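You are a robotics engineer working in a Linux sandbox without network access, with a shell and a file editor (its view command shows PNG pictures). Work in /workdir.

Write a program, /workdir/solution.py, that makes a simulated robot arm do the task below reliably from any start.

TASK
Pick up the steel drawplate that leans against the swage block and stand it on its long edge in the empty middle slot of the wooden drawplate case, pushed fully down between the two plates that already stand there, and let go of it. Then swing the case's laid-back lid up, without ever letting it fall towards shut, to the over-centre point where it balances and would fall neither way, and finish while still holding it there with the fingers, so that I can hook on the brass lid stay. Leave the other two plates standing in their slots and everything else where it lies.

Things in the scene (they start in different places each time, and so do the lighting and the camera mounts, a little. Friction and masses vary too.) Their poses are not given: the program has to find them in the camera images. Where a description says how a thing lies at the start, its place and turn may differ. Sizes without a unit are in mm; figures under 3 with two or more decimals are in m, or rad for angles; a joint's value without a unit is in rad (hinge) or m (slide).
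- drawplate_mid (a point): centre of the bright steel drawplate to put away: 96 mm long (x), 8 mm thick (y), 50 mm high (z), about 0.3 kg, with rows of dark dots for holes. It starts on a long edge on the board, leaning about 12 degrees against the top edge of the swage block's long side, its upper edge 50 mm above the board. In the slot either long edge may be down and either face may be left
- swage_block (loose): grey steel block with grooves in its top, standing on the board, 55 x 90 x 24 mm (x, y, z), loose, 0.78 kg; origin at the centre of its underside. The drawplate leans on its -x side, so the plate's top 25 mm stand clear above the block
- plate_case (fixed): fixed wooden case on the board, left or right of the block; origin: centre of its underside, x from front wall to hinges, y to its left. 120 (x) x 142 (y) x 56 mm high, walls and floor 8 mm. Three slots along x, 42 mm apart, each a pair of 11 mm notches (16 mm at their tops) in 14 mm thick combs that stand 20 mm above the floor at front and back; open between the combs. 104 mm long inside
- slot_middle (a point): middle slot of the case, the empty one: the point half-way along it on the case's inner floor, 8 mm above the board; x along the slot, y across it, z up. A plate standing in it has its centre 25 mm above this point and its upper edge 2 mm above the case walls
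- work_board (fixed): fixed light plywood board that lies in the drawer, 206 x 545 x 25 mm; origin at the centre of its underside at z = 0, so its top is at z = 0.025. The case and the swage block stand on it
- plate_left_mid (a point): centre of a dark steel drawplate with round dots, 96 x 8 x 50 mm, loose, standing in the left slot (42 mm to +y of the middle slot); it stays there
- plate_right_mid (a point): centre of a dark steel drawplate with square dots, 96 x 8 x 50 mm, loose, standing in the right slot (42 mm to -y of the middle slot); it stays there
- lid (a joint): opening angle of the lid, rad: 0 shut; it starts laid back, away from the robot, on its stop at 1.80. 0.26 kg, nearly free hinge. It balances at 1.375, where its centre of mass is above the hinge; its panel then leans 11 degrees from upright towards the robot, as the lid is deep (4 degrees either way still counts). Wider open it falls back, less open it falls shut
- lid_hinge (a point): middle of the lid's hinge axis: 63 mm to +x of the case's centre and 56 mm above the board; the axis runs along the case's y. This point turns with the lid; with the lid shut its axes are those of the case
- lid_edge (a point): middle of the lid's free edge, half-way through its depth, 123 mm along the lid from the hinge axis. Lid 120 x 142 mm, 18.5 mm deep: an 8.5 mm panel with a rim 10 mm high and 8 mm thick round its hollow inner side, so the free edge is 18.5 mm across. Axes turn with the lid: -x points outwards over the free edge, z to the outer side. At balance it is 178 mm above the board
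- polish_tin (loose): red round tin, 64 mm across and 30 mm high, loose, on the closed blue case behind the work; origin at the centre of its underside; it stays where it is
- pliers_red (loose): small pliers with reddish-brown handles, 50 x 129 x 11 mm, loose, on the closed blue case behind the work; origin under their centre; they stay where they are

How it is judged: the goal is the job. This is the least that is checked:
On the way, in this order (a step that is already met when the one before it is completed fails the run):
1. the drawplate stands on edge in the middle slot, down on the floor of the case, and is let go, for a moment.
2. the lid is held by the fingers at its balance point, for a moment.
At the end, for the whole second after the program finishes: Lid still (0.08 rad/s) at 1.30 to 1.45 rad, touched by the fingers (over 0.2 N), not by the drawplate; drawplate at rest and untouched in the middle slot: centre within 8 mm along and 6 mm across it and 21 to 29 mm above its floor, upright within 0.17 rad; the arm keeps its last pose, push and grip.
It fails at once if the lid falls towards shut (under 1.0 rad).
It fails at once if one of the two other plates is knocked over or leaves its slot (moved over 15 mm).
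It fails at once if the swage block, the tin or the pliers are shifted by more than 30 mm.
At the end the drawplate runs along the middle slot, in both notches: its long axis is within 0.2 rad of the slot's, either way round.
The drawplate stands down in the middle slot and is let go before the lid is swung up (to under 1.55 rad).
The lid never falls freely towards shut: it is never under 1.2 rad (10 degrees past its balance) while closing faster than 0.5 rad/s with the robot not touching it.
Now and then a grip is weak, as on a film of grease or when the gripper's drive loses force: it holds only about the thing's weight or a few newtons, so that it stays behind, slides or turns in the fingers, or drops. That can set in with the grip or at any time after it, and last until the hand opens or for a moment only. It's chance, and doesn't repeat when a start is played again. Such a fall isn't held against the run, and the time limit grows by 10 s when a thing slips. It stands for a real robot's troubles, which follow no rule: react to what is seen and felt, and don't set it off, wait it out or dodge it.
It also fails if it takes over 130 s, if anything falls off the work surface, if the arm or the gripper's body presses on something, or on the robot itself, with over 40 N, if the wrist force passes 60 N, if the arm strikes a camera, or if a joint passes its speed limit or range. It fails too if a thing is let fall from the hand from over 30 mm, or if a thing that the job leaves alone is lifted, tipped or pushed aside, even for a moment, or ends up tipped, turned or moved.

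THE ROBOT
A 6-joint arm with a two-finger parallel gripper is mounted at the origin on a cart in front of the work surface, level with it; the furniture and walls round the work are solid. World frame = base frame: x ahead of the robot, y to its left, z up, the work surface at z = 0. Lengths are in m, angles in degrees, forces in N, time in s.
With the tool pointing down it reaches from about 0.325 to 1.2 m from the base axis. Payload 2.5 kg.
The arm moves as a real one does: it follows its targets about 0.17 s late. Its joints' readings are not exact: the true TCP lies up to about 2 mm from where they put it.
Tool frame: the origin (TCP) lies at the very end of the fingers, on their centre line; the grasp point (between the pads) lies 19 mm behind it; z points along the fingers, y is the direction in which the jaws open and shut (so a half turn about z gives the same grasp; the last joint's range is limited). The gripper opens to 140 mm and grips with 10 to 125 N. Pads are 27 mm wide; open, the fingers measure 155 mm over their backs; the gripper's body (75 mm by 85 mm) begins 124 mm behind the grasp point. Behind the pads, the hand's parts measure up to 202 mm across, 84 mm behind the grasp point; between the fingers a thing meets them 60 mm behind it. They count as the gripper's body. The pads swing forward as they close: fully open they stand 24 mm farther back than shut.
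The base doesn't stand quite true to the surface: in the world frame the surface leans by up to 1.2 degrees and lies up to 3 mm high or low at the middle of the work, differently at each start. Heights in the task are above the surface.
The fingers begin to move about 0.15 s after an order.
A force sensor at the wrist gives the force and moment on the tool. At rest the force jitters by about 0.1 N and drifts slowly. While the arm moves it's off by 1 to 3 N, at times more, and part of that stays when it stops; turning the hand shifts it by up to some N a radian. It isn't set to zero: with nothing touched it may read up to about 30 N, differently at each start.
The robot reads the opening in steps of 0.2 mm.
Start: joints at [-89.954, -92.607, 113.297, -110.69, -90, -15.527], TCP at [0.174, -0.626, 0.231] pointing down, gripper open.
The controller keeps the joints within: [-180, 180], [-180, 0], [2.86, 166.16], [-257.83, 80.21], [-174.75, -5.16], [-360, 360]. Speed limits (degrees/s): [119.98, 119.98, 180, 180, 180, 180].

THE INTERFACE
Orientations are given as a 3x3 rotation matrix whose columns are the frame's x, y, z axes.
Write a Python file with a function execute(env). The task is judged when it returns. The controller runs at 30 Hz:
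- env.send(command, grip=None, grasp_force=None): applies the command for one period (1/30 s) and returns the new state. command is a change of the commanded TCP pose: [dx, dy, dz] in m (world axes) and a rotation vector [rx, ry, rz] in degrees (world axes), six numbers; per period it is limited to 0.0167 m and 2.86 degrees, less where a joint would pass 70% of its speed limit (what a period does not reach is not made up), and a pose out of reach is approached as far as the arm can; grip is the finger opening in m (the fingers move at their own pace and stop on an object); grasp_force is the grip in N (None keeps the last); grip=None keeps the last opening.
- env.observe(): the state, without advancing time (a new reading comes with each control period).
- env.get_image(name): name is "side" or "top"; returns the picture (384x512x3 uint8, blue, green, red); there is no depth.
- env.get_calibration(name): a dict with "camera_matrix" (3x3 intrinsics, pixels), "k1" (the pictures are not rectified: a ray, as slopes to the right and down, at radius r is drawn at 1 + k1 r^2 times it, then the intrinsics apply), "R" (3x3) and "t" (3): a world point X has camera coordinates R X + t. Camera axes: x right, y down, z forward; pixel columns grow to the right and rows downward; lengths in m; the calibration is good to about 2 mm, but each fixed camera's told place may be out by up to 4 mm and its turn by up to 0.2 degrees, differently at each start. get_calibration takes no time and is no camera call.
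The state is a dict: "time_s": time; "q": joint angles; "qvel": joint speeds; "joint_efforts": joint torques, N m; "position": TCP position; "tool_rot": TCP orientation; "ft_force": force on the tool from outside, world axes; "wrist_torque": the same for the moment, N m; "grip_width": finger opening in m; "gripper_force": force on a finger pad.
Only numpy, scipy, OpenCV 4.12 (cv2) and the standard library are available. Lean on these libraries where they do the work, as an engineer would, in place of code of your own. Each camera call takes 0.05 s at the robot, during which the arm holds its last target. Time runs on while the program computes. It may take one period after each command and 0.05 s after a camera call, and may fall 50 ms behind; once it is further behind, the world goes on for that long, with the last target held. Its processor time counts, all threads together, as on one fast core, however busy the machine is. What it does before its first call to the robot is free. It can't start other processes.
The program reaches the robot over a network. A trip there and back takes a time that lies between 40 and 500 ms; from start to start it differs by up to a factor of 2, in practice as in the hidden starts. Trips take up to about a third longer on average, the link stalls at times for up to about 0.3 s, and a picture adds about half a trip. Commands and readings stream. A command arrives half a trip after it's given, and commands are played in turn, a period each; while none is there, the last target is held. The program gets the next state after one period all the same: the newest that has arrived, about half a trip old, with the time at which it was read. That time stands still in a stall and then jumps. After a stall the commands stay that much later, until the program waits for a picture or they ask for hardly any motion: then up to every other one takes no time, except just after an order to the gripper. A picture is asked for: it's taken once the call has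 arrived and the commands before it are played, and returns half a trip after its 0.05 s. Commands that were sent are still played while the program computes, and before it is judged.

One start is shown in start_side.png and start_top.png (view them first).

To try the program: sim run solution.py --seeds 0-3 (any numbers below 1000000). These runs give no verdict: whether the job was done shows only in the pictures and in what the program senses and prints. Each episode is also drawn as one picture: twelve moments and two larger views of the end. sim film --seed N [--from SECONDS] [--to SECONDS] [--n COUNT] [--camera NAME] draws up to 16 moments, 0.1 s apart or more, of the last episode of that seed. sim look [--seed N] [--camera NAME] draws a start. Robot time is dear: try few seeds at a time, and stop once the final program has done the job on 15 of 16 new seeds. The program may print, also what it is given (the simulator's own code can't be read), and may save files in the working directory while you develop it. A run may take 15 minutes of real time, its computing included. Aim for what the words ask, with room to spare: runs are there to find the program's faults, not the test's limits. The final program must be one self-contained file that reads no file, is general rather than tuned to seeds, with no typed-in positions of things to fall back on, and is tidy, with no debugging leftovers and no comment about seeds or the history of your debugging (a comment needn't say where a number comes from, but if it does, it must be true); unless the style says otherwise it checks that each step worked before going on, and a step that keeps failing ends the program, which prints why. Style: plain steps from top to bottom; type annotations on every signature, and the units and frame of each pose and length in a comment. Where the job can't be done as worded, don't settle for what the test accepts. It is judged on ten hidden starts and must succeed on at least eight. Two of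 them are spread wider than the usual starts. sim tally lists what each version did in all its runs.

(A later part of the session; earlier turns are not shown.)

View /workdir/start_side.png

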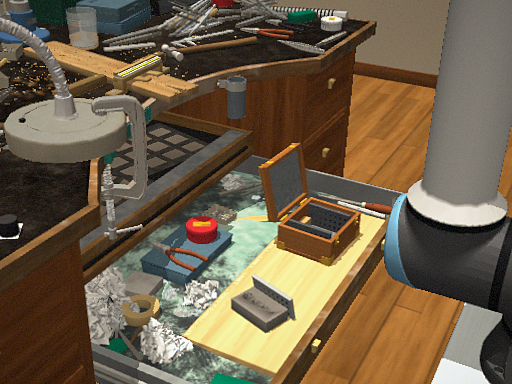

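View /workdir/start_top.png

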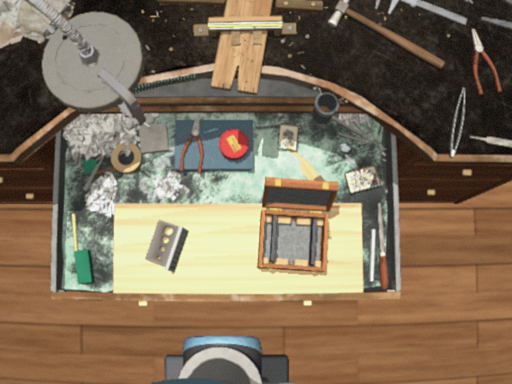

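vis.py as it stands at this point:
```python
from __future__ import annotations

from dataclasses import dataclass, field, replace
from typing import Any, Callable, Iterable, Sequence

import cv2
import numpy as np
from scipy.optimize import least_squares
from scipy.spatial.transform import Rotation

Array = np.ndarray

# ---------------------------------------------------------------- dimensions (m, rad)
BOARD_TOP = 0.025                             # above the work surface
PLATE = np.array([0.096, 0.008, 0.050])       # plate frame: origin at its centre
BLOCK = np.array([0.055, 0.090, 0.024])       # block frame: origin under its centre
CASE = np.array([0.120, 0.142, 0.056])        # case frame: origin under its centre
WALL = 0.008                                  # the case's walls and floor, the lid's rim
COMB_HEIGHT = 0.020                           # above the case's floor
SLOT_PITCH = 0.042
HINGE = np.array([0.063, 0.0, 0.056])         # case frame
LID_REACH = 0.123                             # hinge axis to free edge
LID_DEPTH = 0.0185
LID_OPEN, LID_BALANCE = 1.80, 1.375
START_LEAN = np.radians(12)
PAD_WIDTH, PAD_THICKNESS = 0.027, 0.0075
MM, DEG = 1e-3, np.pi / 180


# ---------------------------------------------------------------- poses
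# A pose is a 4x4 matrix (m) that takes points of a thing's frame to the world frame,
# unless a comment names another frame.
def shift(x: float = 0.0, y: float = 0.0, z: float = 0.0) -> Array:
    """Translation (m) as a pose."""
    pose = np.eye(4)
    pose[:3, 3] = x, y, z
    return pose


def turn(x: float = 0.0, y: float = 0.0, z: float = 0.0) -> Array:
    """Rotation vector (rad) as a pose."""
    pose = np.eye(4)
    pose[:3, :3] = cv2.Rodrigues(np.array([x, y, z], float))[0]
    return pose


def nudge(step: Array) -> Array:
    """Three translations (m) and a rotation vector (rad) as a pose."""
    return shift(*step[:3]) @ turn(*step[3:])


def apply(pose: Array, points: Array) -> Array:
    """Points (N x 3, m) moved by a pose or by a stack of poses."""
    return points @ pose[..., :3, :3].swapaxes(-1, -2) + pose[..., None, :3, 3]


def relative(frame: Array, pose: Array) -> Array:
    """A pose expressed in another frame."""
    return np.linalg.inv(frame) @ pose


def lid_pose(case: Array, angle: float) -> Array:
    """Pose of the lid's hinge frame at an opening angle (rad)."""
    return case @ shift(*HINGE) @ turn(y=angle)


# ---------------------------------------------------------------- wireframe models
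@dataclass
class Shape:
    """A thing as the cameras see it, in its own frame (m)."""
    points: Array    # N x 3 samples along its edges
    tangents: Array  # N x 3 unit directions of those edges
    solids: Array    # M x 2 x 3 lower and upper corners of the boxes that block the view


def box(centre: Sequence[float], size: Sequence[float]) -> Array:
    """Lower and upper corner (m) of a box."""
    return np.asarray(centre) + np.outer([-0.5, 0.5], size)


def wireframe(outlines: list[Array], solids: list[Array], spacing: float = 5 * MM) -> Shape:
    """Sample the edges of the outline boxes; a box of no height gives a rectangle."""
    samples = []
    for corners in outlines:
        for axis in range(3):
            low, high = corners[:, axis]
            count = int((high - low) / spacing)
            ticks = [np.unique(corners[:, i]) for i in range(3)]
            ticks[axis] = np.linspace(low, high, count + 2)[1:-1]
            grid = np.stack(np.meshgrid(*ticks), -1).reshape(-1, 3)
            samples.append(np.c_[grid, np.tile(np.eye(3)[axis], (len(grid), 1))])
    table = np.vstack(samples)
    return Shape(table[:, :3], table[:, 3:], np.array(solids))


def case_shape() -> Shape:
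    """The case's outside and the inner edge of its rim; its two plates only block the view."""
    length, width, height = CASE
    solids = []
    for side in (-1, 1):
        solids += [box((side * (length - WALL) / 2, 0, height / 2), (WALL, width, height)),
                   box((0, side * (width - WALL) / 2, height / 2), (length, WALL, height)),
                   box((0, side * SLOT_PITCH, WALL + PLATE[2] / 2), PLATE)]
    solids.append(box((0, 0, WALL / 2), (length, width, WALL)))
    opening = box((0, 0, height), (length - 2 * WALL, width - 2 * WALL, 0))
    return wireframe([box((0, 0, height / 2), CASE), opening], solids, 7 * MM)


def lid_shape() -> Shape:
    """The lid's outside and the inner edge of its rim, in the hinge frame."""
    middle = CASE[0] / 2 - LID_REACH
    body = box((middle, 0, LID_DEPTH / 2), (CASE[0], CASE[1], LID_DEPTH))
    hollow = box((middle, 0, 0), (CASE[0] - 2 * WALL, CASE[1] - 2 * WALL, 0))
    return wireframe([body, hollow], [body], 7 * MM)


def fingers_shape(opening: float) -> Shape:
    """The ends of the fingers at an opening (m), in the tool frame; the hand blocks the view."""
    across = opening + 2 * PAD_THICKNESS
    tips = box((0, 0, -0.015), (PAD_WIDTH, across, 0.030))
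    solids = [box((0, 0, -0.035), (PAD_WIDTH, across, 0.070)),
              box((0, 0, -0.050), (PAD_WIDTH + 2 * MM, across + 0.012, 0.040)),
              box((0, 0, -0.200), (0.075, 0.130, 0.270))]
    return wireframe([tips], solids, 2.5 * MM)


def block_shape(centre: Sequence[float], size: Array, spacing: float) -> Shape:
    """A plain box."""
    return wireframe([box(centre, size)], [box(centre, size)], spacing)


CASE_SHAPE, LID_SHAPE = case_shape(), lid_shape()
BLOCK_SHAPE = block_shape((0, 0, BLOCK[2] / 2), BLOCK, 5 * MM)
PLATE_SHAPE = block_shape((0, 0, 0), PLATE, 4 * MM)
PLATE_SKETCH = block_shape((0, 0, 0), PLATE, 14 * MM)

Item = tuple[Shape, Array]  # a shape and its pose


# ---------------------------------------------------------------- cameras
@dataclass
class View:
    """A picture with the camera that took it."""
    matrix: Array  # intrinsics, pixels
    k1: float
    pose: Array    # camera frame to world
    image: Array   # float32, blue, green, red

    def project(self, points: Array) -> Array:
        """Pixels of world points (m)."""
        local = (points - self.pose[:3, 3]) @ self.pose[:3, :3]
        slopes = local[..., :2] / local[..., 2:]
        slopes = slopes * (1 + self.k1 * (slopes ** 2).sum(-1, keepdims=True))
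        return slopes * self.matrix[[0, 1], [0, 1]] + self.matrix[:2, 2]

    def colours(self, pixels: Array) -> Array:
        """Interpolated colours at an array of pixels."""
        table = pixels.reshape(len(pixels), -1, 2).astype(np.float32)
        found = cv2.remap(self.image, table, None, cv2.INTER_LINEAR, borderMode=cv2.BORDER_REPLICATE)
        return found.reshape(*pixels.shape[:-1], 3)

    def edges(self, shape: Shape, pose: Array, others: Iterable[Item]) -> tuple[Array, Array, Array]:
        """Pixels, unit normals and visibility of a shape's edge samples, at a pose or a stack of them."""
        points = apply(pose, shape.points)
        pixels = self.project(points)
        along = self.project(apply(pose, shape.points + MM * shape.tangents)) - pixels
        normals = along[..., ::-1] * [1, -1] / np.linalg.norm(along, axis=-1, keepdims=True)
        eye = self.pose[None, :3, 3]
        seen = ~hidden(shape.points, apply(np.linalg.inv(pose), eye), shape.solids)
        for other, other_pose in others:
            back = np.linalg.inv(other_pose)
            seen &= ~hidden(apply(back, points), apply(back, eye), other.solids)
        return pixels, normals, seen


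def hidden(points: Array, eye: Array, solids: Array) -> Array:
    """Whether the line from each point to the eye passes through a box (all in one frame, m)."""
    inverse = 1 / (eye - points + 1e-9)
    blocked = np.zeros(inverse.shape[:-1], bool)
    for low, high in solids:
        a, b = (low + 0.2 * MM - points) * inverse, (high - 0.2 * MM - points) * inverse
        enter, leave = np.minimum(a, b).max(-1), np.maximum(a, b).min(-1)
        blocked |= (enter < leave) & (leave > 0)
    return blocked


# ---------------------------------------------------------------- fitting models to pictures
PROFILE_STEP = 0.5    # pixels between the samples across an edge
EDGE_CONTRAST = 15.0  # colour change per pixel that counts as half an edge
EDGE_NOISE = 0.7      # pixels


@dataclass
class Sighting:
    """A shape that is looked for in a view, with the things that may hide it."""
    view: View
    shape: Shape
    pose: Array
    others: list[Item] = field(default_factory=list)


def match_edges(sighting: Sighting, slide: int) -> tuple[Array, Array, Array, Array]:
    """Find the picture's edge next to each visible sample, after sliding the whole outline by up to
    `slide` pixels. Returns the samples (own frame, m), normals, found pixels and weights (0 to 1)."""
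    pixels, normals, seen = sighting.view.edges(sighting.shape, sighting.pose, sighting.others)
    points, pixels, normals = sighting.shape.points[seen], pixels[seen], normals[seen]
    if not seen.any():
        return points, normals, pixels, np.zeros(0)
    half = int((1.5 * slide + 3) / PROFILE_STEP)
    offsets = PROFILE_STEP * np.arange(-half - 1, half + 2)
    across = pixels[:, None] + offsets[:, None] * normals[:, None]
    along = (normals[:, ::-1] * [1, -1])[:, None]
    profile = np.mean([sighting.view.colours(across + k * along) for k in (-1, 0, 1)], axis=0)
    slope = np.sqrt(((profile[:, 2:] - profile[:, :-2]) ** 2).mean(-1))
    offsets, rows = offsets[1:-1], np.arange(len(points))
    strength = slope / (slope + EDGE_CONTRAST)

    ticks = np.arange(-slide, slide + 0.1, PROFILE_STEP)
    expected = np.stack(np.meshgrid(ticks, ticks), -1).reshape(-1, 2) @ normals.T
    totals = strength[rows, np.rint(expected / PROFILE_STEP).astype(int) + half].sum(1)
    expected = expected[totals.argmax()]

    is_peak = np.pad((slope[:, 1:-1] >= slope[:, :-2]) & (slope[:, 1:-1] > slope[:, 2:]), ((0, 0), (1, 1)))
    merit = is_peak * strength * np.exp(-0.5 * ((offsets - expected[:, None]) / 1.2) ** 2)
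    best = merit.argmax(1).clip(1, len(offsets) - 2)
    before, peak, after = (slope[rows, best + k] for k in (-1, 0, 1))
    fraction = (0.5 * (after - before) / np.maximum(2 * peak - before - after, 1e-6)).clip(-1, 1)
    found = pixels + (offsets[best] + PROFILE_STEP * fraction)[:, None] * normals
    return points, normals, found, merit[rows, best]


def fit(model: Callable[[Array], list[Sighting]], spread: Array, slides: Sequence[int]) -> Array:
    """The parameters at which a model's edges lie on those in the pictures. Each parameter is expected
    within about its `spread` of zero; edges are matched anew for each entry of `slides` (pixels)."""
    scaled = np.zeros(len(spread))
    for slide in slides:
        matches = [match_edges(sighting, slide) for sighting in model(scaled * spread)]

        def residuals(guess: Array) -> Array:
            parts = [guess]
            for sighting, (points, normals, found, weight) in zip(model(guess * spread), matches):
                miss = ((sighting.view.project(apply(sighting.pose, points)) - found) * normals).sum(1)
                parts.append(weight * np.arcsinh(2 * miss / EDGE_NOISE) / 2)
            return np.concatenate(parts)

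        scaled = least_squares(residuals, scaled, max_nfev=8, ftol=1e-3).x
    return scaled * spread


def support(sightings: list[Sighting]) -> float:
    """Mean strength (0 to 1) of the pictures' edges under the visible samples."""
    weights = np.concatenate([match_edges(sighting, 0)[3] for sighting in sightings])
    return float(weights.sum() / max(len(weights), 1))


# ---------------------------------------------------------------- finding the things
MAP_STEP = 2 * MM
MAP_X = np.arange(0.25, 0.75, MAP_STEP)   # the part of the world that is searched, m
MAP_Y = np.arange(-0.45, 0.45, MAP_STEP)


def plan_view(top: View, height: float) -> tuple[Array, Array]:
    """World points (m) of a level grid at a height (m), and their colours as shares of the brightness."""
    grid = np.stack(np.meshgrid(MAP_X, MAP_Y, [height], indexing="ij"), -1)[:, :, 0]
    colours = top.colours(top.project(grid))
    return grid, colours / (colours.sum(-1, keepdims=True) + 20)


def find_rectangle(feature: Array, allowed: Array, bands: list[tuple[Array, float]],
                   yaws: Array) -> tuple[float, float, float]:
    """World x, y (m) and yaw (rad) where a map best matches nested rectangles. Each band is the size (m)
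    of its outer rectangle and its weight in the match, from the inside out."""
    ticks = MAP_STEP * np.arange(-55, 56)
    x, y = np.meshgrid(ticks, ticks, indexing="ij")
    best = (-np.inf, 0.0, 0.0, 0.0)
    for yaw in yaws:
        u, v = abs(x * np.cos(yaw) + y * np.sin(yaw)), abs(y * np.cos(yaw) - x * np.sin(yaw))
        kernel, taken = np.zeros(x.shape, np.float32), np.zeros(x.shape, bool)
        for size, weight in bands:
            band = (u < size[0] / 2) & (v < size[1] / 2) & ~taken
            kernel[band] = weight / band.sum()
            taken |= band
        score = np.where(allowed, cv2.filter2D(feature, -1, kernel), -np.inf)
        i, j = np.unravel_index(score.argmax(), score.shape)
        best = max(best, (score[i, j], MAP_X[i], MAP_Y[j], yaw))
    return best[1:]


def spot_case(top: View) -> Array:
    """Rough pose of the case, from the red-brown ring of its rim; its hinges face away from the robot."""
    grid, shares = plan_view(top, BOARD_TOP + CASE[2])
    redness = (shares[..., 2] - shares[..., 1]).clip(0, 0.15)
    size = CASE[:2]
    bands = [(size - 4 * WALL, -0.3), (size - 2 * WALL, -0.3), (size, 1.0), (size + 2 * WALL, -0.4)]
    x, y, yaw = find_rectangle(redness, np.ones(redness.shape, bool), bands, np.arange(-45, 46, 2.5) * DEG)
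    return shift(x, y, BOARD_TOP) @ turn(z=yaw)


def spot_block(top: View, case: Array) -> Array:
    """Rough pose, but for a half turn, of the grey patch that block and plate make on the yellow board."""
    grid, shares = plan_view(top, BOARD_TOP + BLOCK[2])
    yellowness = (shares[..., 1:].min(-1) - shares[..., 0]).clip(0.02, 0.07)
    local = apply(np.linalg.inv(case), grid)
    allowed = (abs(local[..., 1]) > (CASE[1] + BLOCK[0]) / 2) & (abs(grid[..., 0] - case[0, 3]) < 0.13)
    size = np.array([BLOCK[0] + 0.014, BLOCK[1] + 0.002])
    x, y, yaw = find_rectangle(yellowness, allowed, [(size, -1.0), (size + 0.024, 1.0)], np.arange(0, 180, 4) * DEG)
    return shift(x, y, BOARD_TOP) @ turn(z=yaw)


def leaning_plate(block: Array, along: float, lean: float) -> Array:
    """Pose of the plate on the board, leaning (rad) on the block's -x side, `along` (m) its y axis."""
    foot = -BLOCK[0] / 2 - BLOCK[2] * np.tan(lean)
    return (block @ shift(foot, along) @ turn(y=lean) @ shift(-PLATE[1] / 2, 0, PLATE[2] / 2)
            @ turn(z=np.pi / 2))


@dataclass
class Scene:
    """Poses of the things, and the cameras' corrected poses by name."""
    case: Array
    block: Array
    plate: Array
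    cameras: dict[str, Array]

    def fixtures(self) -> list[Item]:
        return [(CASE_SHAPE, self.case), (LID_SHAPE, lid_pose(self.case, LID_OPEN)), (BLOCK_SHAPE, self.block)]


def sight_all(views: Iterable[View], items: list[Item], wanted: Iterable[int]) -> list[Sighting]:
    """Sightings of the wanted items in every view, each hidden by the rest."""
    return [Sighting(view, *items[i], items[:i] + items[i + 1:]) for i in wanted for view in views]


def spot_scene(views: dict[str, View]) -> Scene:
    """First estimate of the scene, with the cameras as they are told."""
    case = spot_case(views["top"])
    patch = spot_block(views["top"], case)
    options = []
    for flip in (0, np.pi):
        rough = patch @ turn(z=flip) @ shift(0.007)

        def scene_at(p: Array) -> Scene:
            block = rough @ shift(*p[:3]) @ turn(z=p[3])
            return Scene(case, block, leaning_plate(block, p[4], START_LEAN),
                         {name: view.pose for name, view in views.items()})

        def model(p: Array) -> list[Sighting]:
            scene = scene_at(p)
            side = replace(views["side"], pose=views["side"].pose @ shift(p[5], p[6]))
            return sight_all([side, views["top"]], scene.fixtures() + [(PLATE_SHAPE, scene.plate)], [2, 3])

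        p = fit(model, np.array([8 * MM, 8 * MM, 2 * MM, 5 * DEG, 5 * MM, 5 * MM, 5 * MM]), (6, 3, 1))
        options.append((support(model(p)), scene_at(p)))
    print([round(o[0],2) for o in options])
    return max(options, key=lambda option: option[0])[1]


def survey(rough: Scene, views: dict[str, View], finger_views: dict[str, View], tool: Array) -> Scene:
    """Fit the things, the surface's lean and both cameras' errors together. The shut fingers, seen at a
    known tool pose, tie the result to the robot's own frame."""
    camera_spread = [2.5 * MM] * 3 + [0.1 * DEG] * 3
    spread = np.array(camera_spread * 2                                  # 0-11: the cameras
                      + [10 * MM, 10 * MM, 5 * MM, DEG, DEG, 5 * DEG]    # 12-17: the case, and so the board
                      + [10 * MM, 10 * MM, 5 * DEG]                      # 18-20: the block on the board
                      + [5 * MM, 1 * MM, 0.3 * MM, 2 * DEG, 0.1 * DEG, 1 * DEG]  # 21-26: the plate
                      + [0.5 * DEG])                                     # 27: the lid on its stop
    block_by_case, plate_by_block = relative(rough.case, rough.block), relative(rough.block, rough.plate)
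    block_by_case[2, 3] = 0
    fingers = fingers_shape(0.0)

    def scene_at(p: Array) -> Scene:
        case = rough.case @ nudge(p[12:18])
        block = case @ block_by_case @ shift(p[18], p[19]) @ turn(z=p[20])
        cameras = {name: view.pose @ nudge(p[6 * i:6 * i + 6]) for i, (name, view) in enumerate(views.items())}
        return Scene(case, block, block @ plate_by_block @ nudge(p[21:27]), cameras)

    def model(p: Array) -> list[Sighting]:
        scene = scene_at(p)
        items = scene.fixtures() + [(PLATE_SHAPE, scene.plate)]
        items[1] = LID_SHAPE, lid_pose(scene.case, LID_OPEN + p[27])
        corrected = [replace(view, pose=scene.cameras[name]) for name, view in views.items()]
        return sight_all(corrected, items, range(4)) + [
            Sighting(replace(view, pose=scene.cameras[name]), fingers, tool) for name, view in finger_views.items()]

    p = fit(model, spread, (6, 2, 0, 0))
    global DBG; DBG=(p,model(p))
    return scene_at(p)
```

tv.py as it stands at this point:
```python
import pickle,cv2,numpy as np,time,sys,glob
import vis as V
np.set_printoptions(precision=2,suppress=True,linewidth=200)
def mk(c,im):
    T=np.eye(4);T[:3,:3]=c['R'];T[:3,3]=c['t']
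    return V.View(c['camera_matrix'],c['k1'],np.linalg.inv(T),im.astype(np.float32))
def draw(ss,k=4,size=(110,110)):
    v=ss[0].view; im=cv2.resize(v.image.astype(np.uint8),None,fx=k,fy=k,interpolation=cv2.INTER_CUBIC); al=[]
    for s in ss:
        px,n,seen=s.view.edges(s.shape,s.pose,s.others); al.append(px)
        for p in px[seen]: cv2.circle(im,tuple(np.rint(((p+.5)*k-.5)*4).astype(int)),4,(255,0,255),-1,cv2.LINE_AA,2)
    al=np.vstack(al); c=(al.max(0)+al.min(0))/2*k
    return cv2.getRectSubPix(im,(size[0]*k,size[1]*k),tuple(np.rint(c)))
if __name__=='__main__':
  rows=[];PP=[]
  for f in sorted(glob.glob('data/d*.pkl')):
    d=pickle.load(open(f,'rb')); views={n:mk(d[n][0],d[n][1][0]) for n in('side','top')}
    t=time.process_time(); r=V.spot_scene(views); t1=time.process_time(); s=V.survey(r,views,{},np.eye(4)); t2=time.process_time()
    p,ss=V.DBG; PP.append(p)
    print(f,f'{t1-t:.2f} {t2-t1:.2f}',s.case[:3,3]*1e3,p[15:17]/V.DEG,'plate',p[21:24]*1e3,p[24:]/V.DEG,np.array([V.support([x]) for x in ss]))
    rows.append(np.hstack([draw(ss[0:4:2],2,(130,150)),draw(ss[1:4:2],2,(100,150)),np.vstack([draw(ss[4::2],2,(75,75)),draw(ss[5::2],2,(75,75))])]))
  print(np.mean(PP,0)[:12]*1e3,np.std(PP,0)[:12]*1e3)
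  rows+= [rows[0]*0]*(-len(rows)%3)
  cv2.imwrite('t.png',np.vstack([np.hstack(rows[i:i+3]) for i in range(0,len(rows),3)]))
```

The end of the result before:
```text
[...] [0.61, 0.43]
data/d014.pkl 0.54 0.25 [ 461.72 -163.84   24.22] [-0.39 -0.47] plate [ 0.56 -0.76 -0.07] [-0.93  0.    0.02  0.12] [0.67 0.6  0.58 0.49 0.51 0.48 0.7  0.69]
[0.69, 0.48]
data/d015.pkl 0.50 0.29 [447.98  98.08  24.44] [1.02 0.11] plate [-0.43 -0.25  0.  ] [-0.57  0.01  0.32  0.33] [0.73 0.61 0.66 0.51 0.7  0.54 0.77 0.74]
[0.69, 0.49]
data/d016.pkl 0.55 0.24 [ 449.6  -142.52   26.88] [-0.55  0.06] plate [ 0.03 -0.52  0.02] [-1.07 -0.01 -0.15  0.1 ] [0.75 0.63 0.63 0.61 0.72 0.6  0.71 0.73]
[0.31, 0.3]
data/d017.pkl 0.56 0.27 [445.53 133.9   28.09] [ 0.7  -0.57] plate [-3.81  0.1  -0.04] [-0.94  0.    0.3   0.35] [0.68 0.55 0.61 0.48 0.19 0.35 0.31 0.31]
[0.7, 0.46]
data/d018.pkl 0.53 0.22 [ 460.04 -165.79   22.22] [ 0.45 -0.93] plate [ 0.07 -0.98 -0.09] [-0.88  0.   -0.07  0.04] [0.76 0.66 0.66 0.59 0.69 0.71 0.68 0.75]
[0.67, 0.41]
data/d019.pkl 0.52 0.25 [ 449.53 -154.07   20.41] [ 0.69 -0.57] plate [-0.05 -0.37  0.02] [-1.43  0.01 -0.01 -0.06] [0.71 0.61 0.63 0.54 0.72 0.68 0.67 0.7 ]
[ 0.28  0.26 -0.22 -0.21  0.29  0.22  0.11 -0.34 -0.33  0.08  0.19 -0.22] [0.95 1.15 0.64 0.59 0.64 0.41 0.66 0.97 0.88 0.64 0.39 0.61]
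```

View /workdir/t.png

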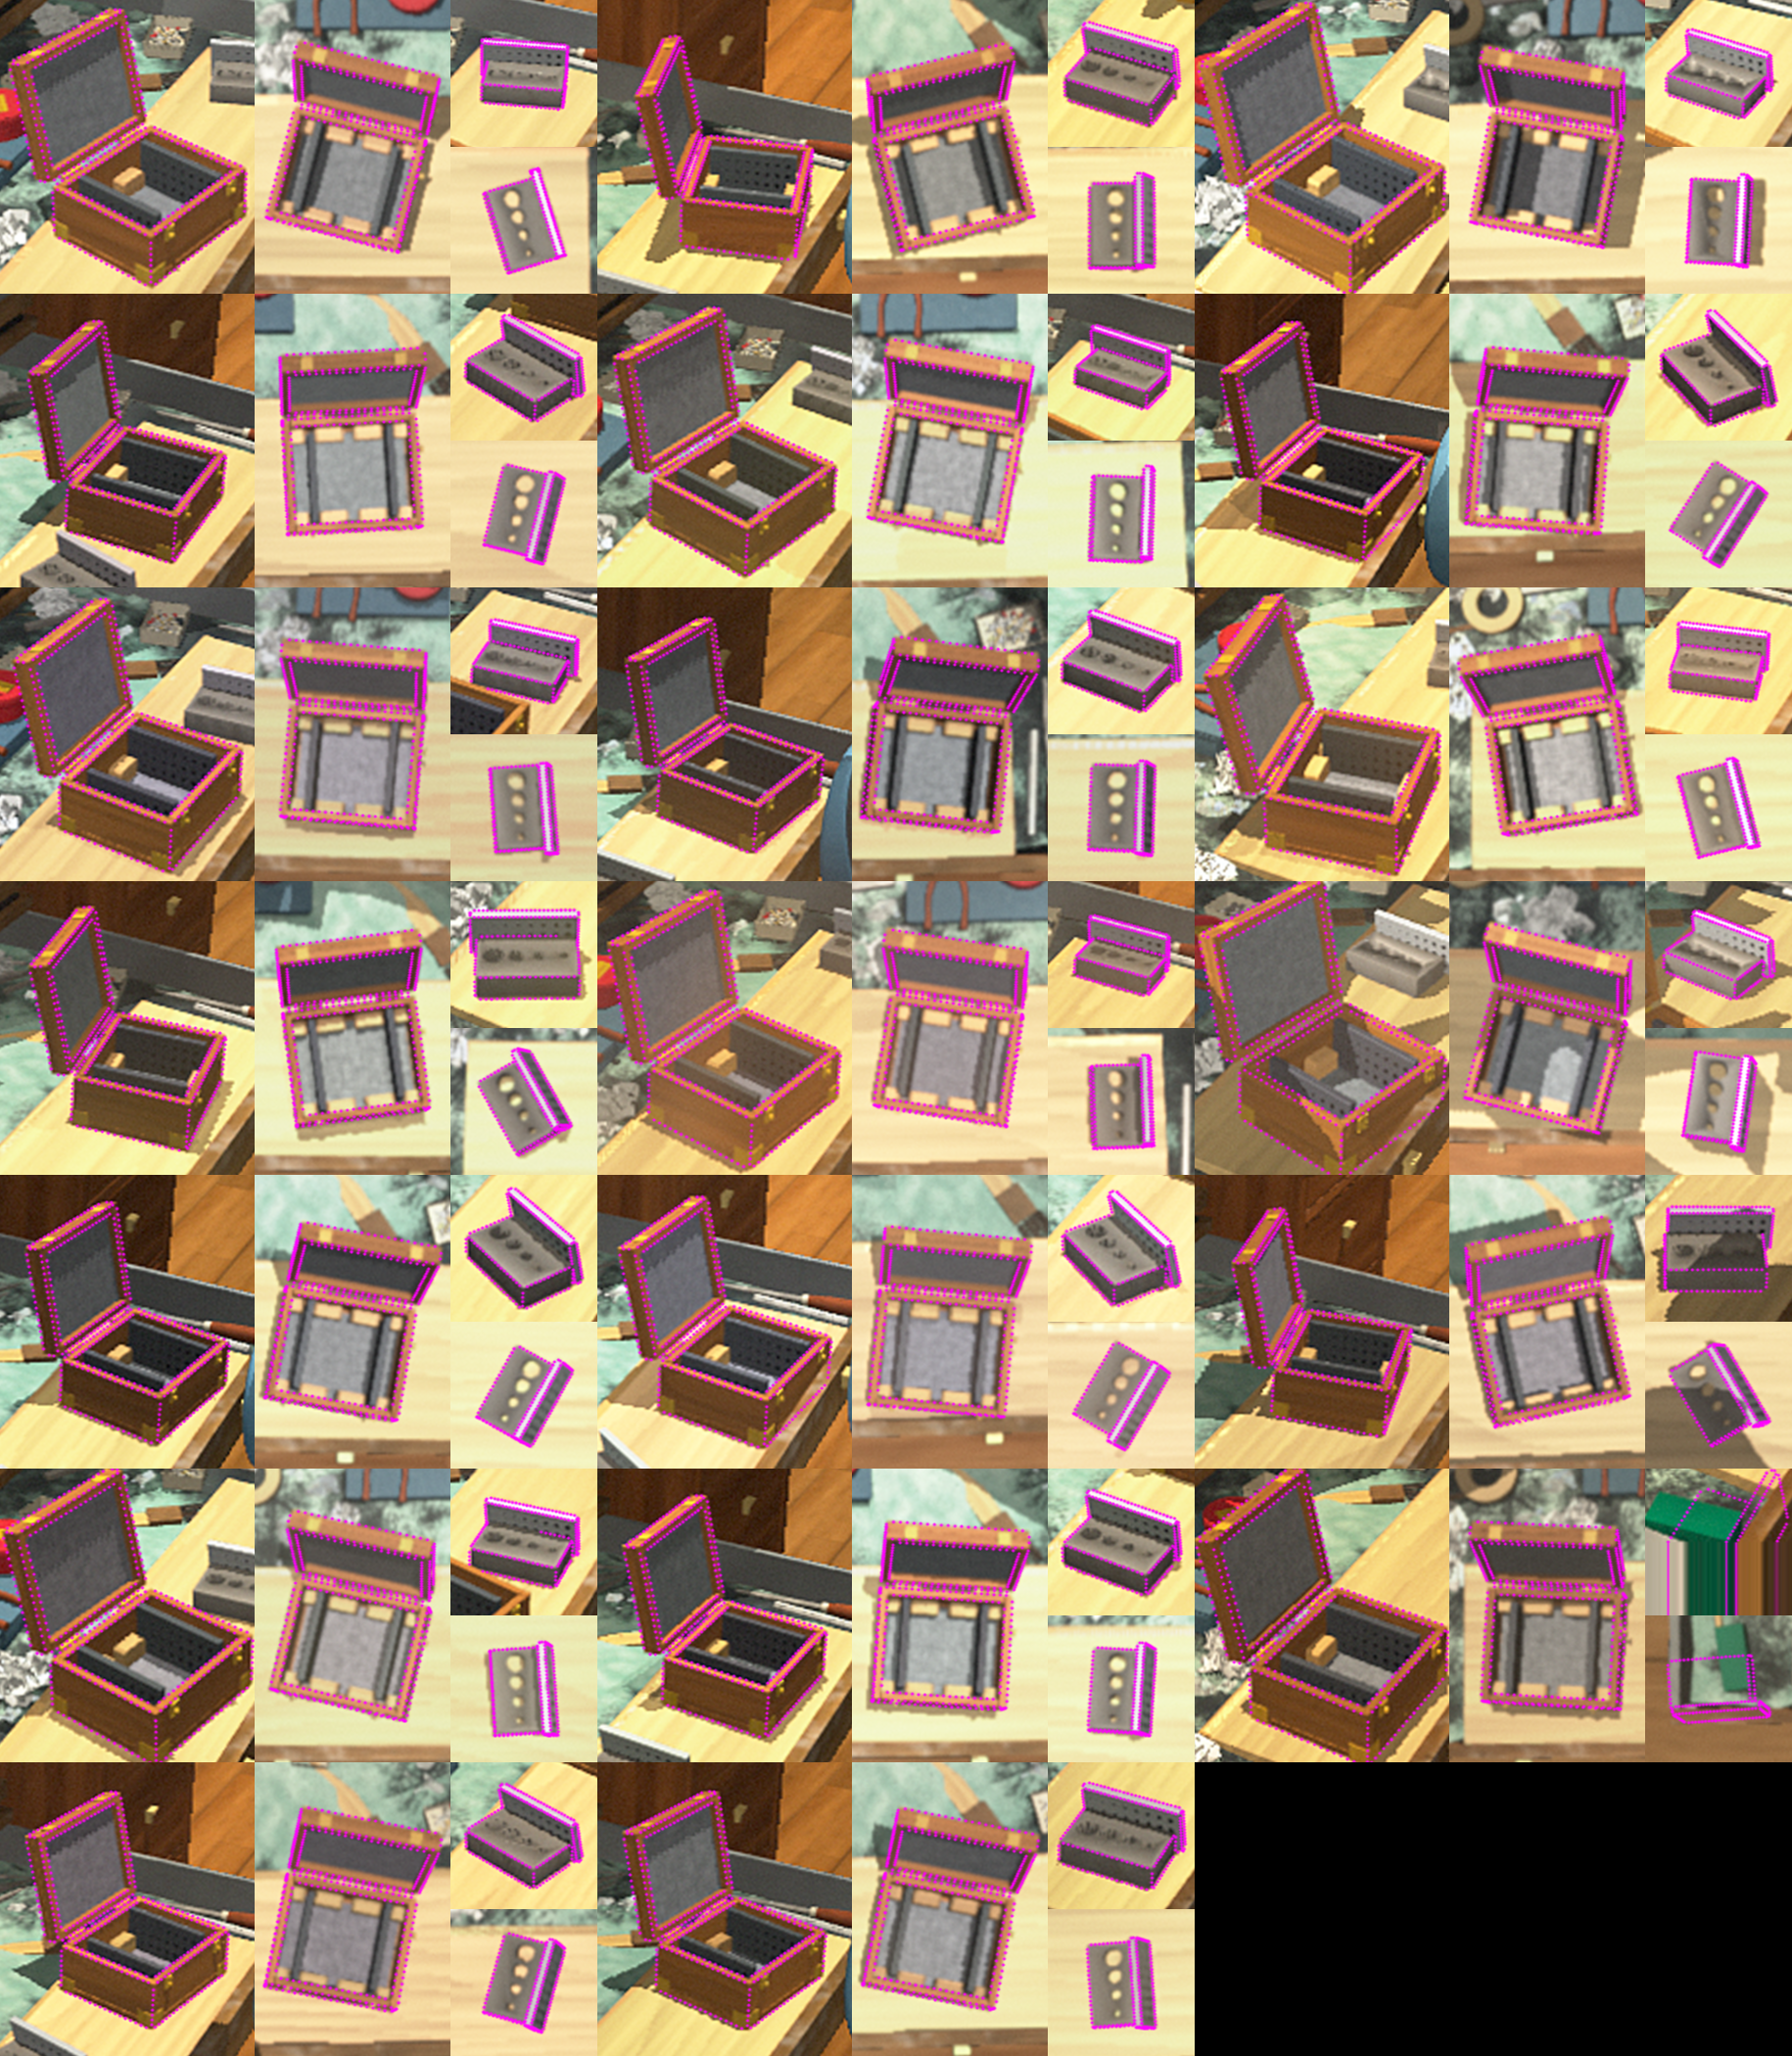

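```bash
cd /workdir; cat > tf.py <<'E'
from tv import *
d=pickle.load(open('data/d001.pkl','rb')); views={n:mk(d[n][0],d[n][1][0]) for n in('side','top')}
r=V.spot_scene(views)
o,_,cal=pickle.load(open('data/p2.pkl','rb')); ims=[]
for k in (1,4,5):
    s,im=o[k]; T=np.eye(4);T[:3,:3]=s['tool_rot'];T[:3,3]=s['position']
    fv={n:mk(cal[n],im[n]) for n in (('side','top') if k!=5 else ('side',))}
    sc=V.survey(r,views,fv,T); p,ss=V.DBG
    n=sc.case[:3,2]; z=sc.case[2,3]-(n[0]*(.44-sc.case[0,3])+n[1]*(0-sc.case[1,3]))/n[2]
    print(k,sc.case[:3,3]*1e3,sc.plate[:3,3]*1e3,z*1e3,p[:12]*1e3,[round(V.support([x]),2) for x in ss[8:]])
    ims+=[draw([x],10,(36,44)) for x in ss[8:]]
cv2.imwrite('t.png',np.hstack(ims))
E
python3 tf.py
```

View /workdir/t.png

```text
[0.65, 0.46]
1 [ 431.58 -163.58   29.2 ] [462.32  56.16  54.01] 29.128338328370244 [-0.94 -0.29  0.14 -0.31 -0.7   0.34  1.01 -1.34 -1.98  0.71  1.   -0.13] [0.55, 0.0]
4 [ 432.8  -165.71   27.03] [463.78  54.27  51.73] 26.901890612176864 [-0.73  0.23  0.86 -0.39 -1.12  0.47  2.03 -2.43 -1.25  0.83  1.71  0.33] [0.53, 0.76]
5 [ 430.59 -162.89   27.13] [461.4   56.98  52.12] 27.17176432781055 [-0.62  1.14  0.16 -0.94 -0.56  0.37  0.66 -0.69 -1.44  0.34  0.73 -0.06] [0.71]
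```

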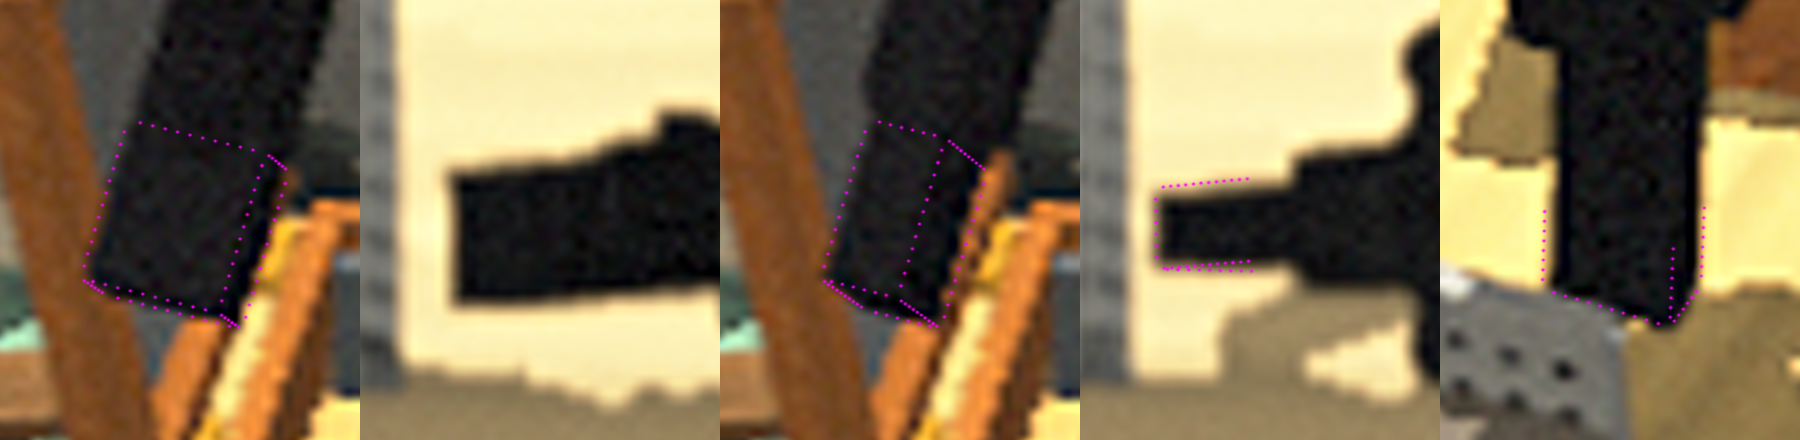

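```bash
cd /workdir; python3 - <<'E'
t=open('vis.py').read()
a=t.index('def fingers_shape'); b=t.index('def block_shape')
t=t[:a]+'''def fingertips_shape() -> Shape:
    """The ends of the shut fingers, in the tool frame. They are black: only their outline shows."""
    tips = box((0, 0, -0.014), (*SHUT_TIPS, 0.028))
    return replace(wireframe([tips], [box((0, 0, -0.035), (*SHUT_TIPS, 0.070))], 1.5 * MM), outline_only=True)


'''+t[b:]
t=t.replace("that block the view\n\n\ndef box","that block the view\n    outline_only: bool = False\n\n\ndef box")
t=t.replace("PAD_WIDTH, PAD_THICKNESS = 0.027, 0.0075","PAD_WIDTH, PAD_THICKNESS = 0.027, 0.0075\nSHUT_TIPS = (0.027, 0.015)")
t=t.replace("eye), shape.solids)","eye), shape.solids, shape.outline_only)")
t=t.replace("solids: Array) -> Array:","solids: Array, or_beyond: bool = False) -> Array:").replace("(enter < leave) & (leave > 0)","(enter < leave) & ((leave > 0) | or_beyond)")
t=t.replace("fingers_shape(0.0)","fingertips_shape()")
open('vis.py','w').write(t)
E
cat > tf2.py <<'E'
from tv import *
from dataclasses import replace
d=pickle.load(open('data/d001.pkl','rb')); views={n:mk(d[n][0],d[n][1][0]) for n in('side','top')}
r=V.spot_scene(views)
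o,_,cal=pickle.load(open('data/p2.pkl','rb')); ims=[]
for k in (0,1,4,5):
    s,im=o[k]; T=np.eye(4);T[:3,:3]=s['tool_rot'];T[:3,3]=s['position']
    fv={n:mk(cal[n],im[n]) for n in (('side','top') if k in(1,4) else ('side',))}
    sc=V.survey(r,views,fv,T); p,ss=V.DBG
    n=sc.case[:3,2]; z=sc.case[2,3]-(n[0]*(.44-sc.case[0,3])+n[1]*(0-sc.case[1,3]))/n[2]
    print(k,sc.case[:3,3]*1e3,sc.plate[:3,3]*1e3,z*1e3,p[:12]*1e3,[round(V.support([x]),2) for x in ss[8:]])
    for x in ss[8:]:
        pts,nn,f,w=V.match_edges(x,0); px=x.view.project(V.apply(x.pose,pts)); c=x.view.project(V.apply(x.pose,np.array([[0,0,-.014]])))
        m=((f-px)*nn).sum(1)*np.sign(((px-c)*nn).sum(1))
        end=pts[:,2]>-1e-6
        print('   outward px: sides %.2f end %.2f'%(np.median(m[~end]),np.median(m[end])))
    ims+=[draw([x],10,(30,44)) for x in ss[8:]]
cv2.imwrite('t.png',np.hstack(ims))
E
python3 tf2.py
```

View /workdir/t.png

```text
[0.65, 0.46]
0 [ 429.51 -163.8    28.24] [460.32  56.    53.13] 28.201207279541464 [ 0.24  0.45 -0.02 -0.64 -0.17  0.34  1.15 -0.19 -1.87  0.    1.08  0.02] [0.67]
   outward px: sides -0.42 end 0.03
1 [ 432.4  -165.62   27.72] [463.4   54.34  52.38] 27.557904249343952 [-0.94 -0.06  0.71 -0.29 -0.74  0.24  2.12 -1.8  -1.71  0.97  1.58  0.03] [0.73, 0.77]
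   outward px: sides -0.32 end 0.01
   outward px: sides -0.26 end -0.00
4 [ 432.7  -165.71   26.83] [463.67  54.3   51.52] 26.689420101012377 [-0.86  0.36  0.85 -0.45 -0.98  0.4   2.07 -2.25 -1.27  0.86  1.66  0.24] [0.71, 0.64]
   outward px: sides -0.49 end 0.01
   outward px: sides -0.80 end 0.01
5 [ 430.51 -162.9    27.2 ] [461.31  56.98  52.18] 27.229498149064703 [-0.59  1.1   0.01 -0.93 -0.52  0.39  0.66 -0.66 -1.49  0.31  0.73 -0.07] [0.8]
   outward px: sides -0.56 end 0.05
```

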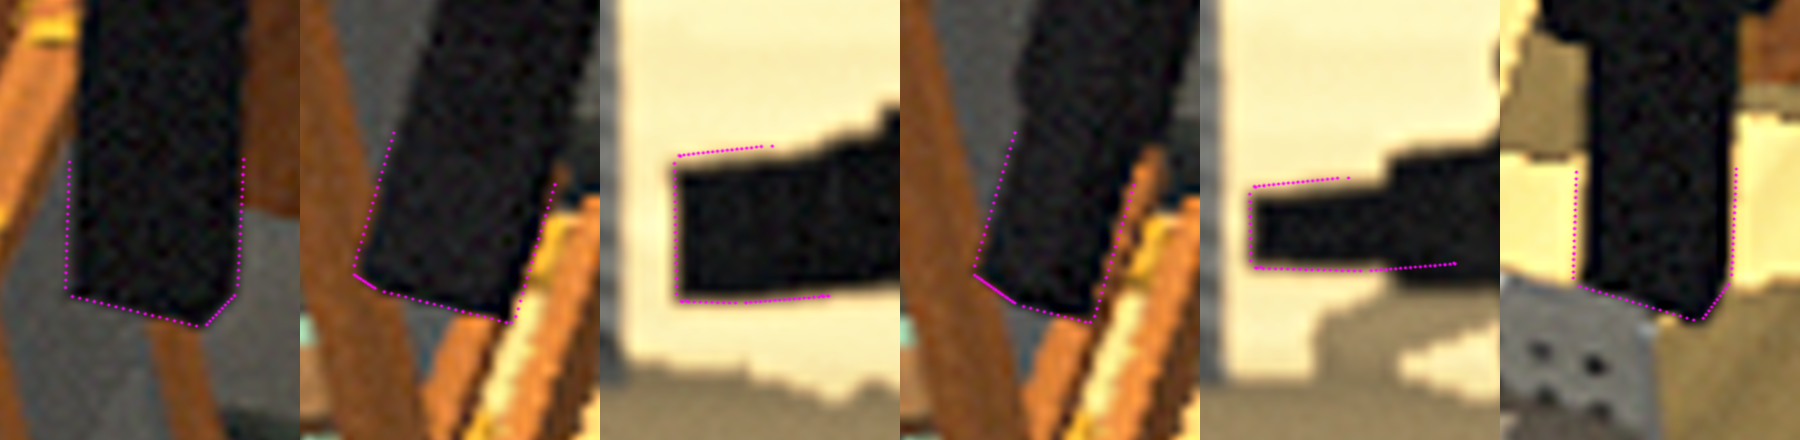

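```bash
cd /workdir; sed -i 's/SHUT_TIPS = (0.027, 0.015)/SHUT_TIPS = (0.027, 0.013)/' vis.py; sed -i 's/im.astype(np.float32))/(255*(im\/255.)**G).astype(np.float32))/; s/^import vis as V/import vis as V,os\nG=float(os.environ.get("G",1))/' tv.py; for g in 1 1.5 2.2; do G=$g python3 tf2.py; done
```

```text
[0.65, 0.46]
0 [ 429.82 -163.91   28.68] [460.63  55.84  53.52] 28.61193900630057 [ 0.08  0.15 -0.06 -0.5  -0.22  0.32  1.22 -0.38 -1.93  0.13  1.12 -0.02] [0.69]
   outward px: sides -0.17 end 0.08
1 [ 432.66 -166.42   27.42] [463.63  53.59  52.  ] 27.19644811912876 [-1.04 -0.13  1.06 -0.25 -0.64  0.21  2.59 -1.83 -1.59  1.09  1.79 -0.14] [0.74, 0.78]
   outward px: sides -0.12 end 0.02
   outward px: sides -0.28 end -0.02
4 [ 433.02 -166.04   26.74] [464.14  53.97  51.45] 26.616593013418594 [-0.17  0.32  1.03 -0.34 -1.54  0.66  2.04 -2.82 -1.14  0.82  1.94  0.85] [0.74, 0.69]
   outward px: sides 0.01 end 0.04
   outward px: sides -0.02 end 0.15
5 [ 430.75 -163.13   27.74] [461.56  56.71  52.67] 27.742645715944395 [-0.62  0.77  0.11 -0.73 -0.57  0.37  0.78 -0.8  -1.63  0.41  0.82 -0.07] [0.81]
   outward px: sides -0.39 end 0.02
[0.37, 0.38]
0 [ 429.86 -164.78   28.78] [400.73 302.13  49.55] 26.87329869231617 [ 0.24  0.15  0.52 -0.47 -0.27  0.17  1.39 -0.41 -3.17  0.13  1.02  0.19] [0.6]
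   outward px: sides -0.02 end 0.10
1 [ 433.2  -168.01   27.16] [404.22 299.56  47.26] 25.033854731090152 [-0.58 -0.08  1.79 -0.14 -1.03 -0.05  3.09 -2.36 -2.73  1.18  1.96  0.55] [0.69, 0.84]
   outward px: sides 0.04 end 0.02
   outward px: sides -0.23 end -0.06
4 [ 430.88 -167.13   27.41] [405.39 300.21  46.36] 24.674410690065816 [-1.33  0.2  -0.39 -0.63  0.02 -1.66  2.89 -0.98  0.19  2.81  1.13  0.07] [0.66, 0.67]
   outward px: sides 0.13 end -0.03
   outward px: sides 0.50 end 0.10
5 [ 430.95 -163.97   27.78] [401.85 303.09  48.87] 26.011687736144665 [-0.41  0.84  0.7  -0.67 -0.76  0.01  0.94 -0.92 -2.9   0.52  0.72  0.41] [0.81]
   outward px: sides -0.28 end 0.07
[0.37, 0.37]
0 [ 429.24 -164.16   29.34] [405.25 302.93  50.11] 27.39335980803054 [-0.06  0.19  0.07 -0.39  0.09 -0.08  0.67 -2.36 -1.67  1.71  0.31 -0.03] [0.43]
   outward px: sides 0.12 end 0.11
1 [ 433.18 -168.58   27.08] [404.8  298.85  46.44] 24.67532283767566 [-0.52 -0.05  1.84 -0.09 -0.97 -0.35  3.35 -2.3  -2.52  1.37  1.93  0.64] [0.6, 0.87]
   outward px: sides 0.20 end 0.02
   outward px: sides -0.06 end 0.01
4 [ 430.43 -168.     26.87] [405.92 299.57  45.85] 24.105257629612264 [-1.03  0.33 -0.02 -0.59  0.35 -1.46  3.16 -1.23  0.62  2.8   1.23 -0.13] [0.51, 0.65]
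   outward px: sides 0.21 end -0.06
   outward px: sides 0.77 end 0.07
5 [ 430.39 -163.59   28.42] [406.23 303.58  49.01] 26.412399163174292 [-0.93  0.71 -0.05 -0.57 -0.34  0.13  0.34 -2.76 -1.26  2.14  0.05 -0.16] [0.77]
   outward px: sides -0.20 end 0.03
```

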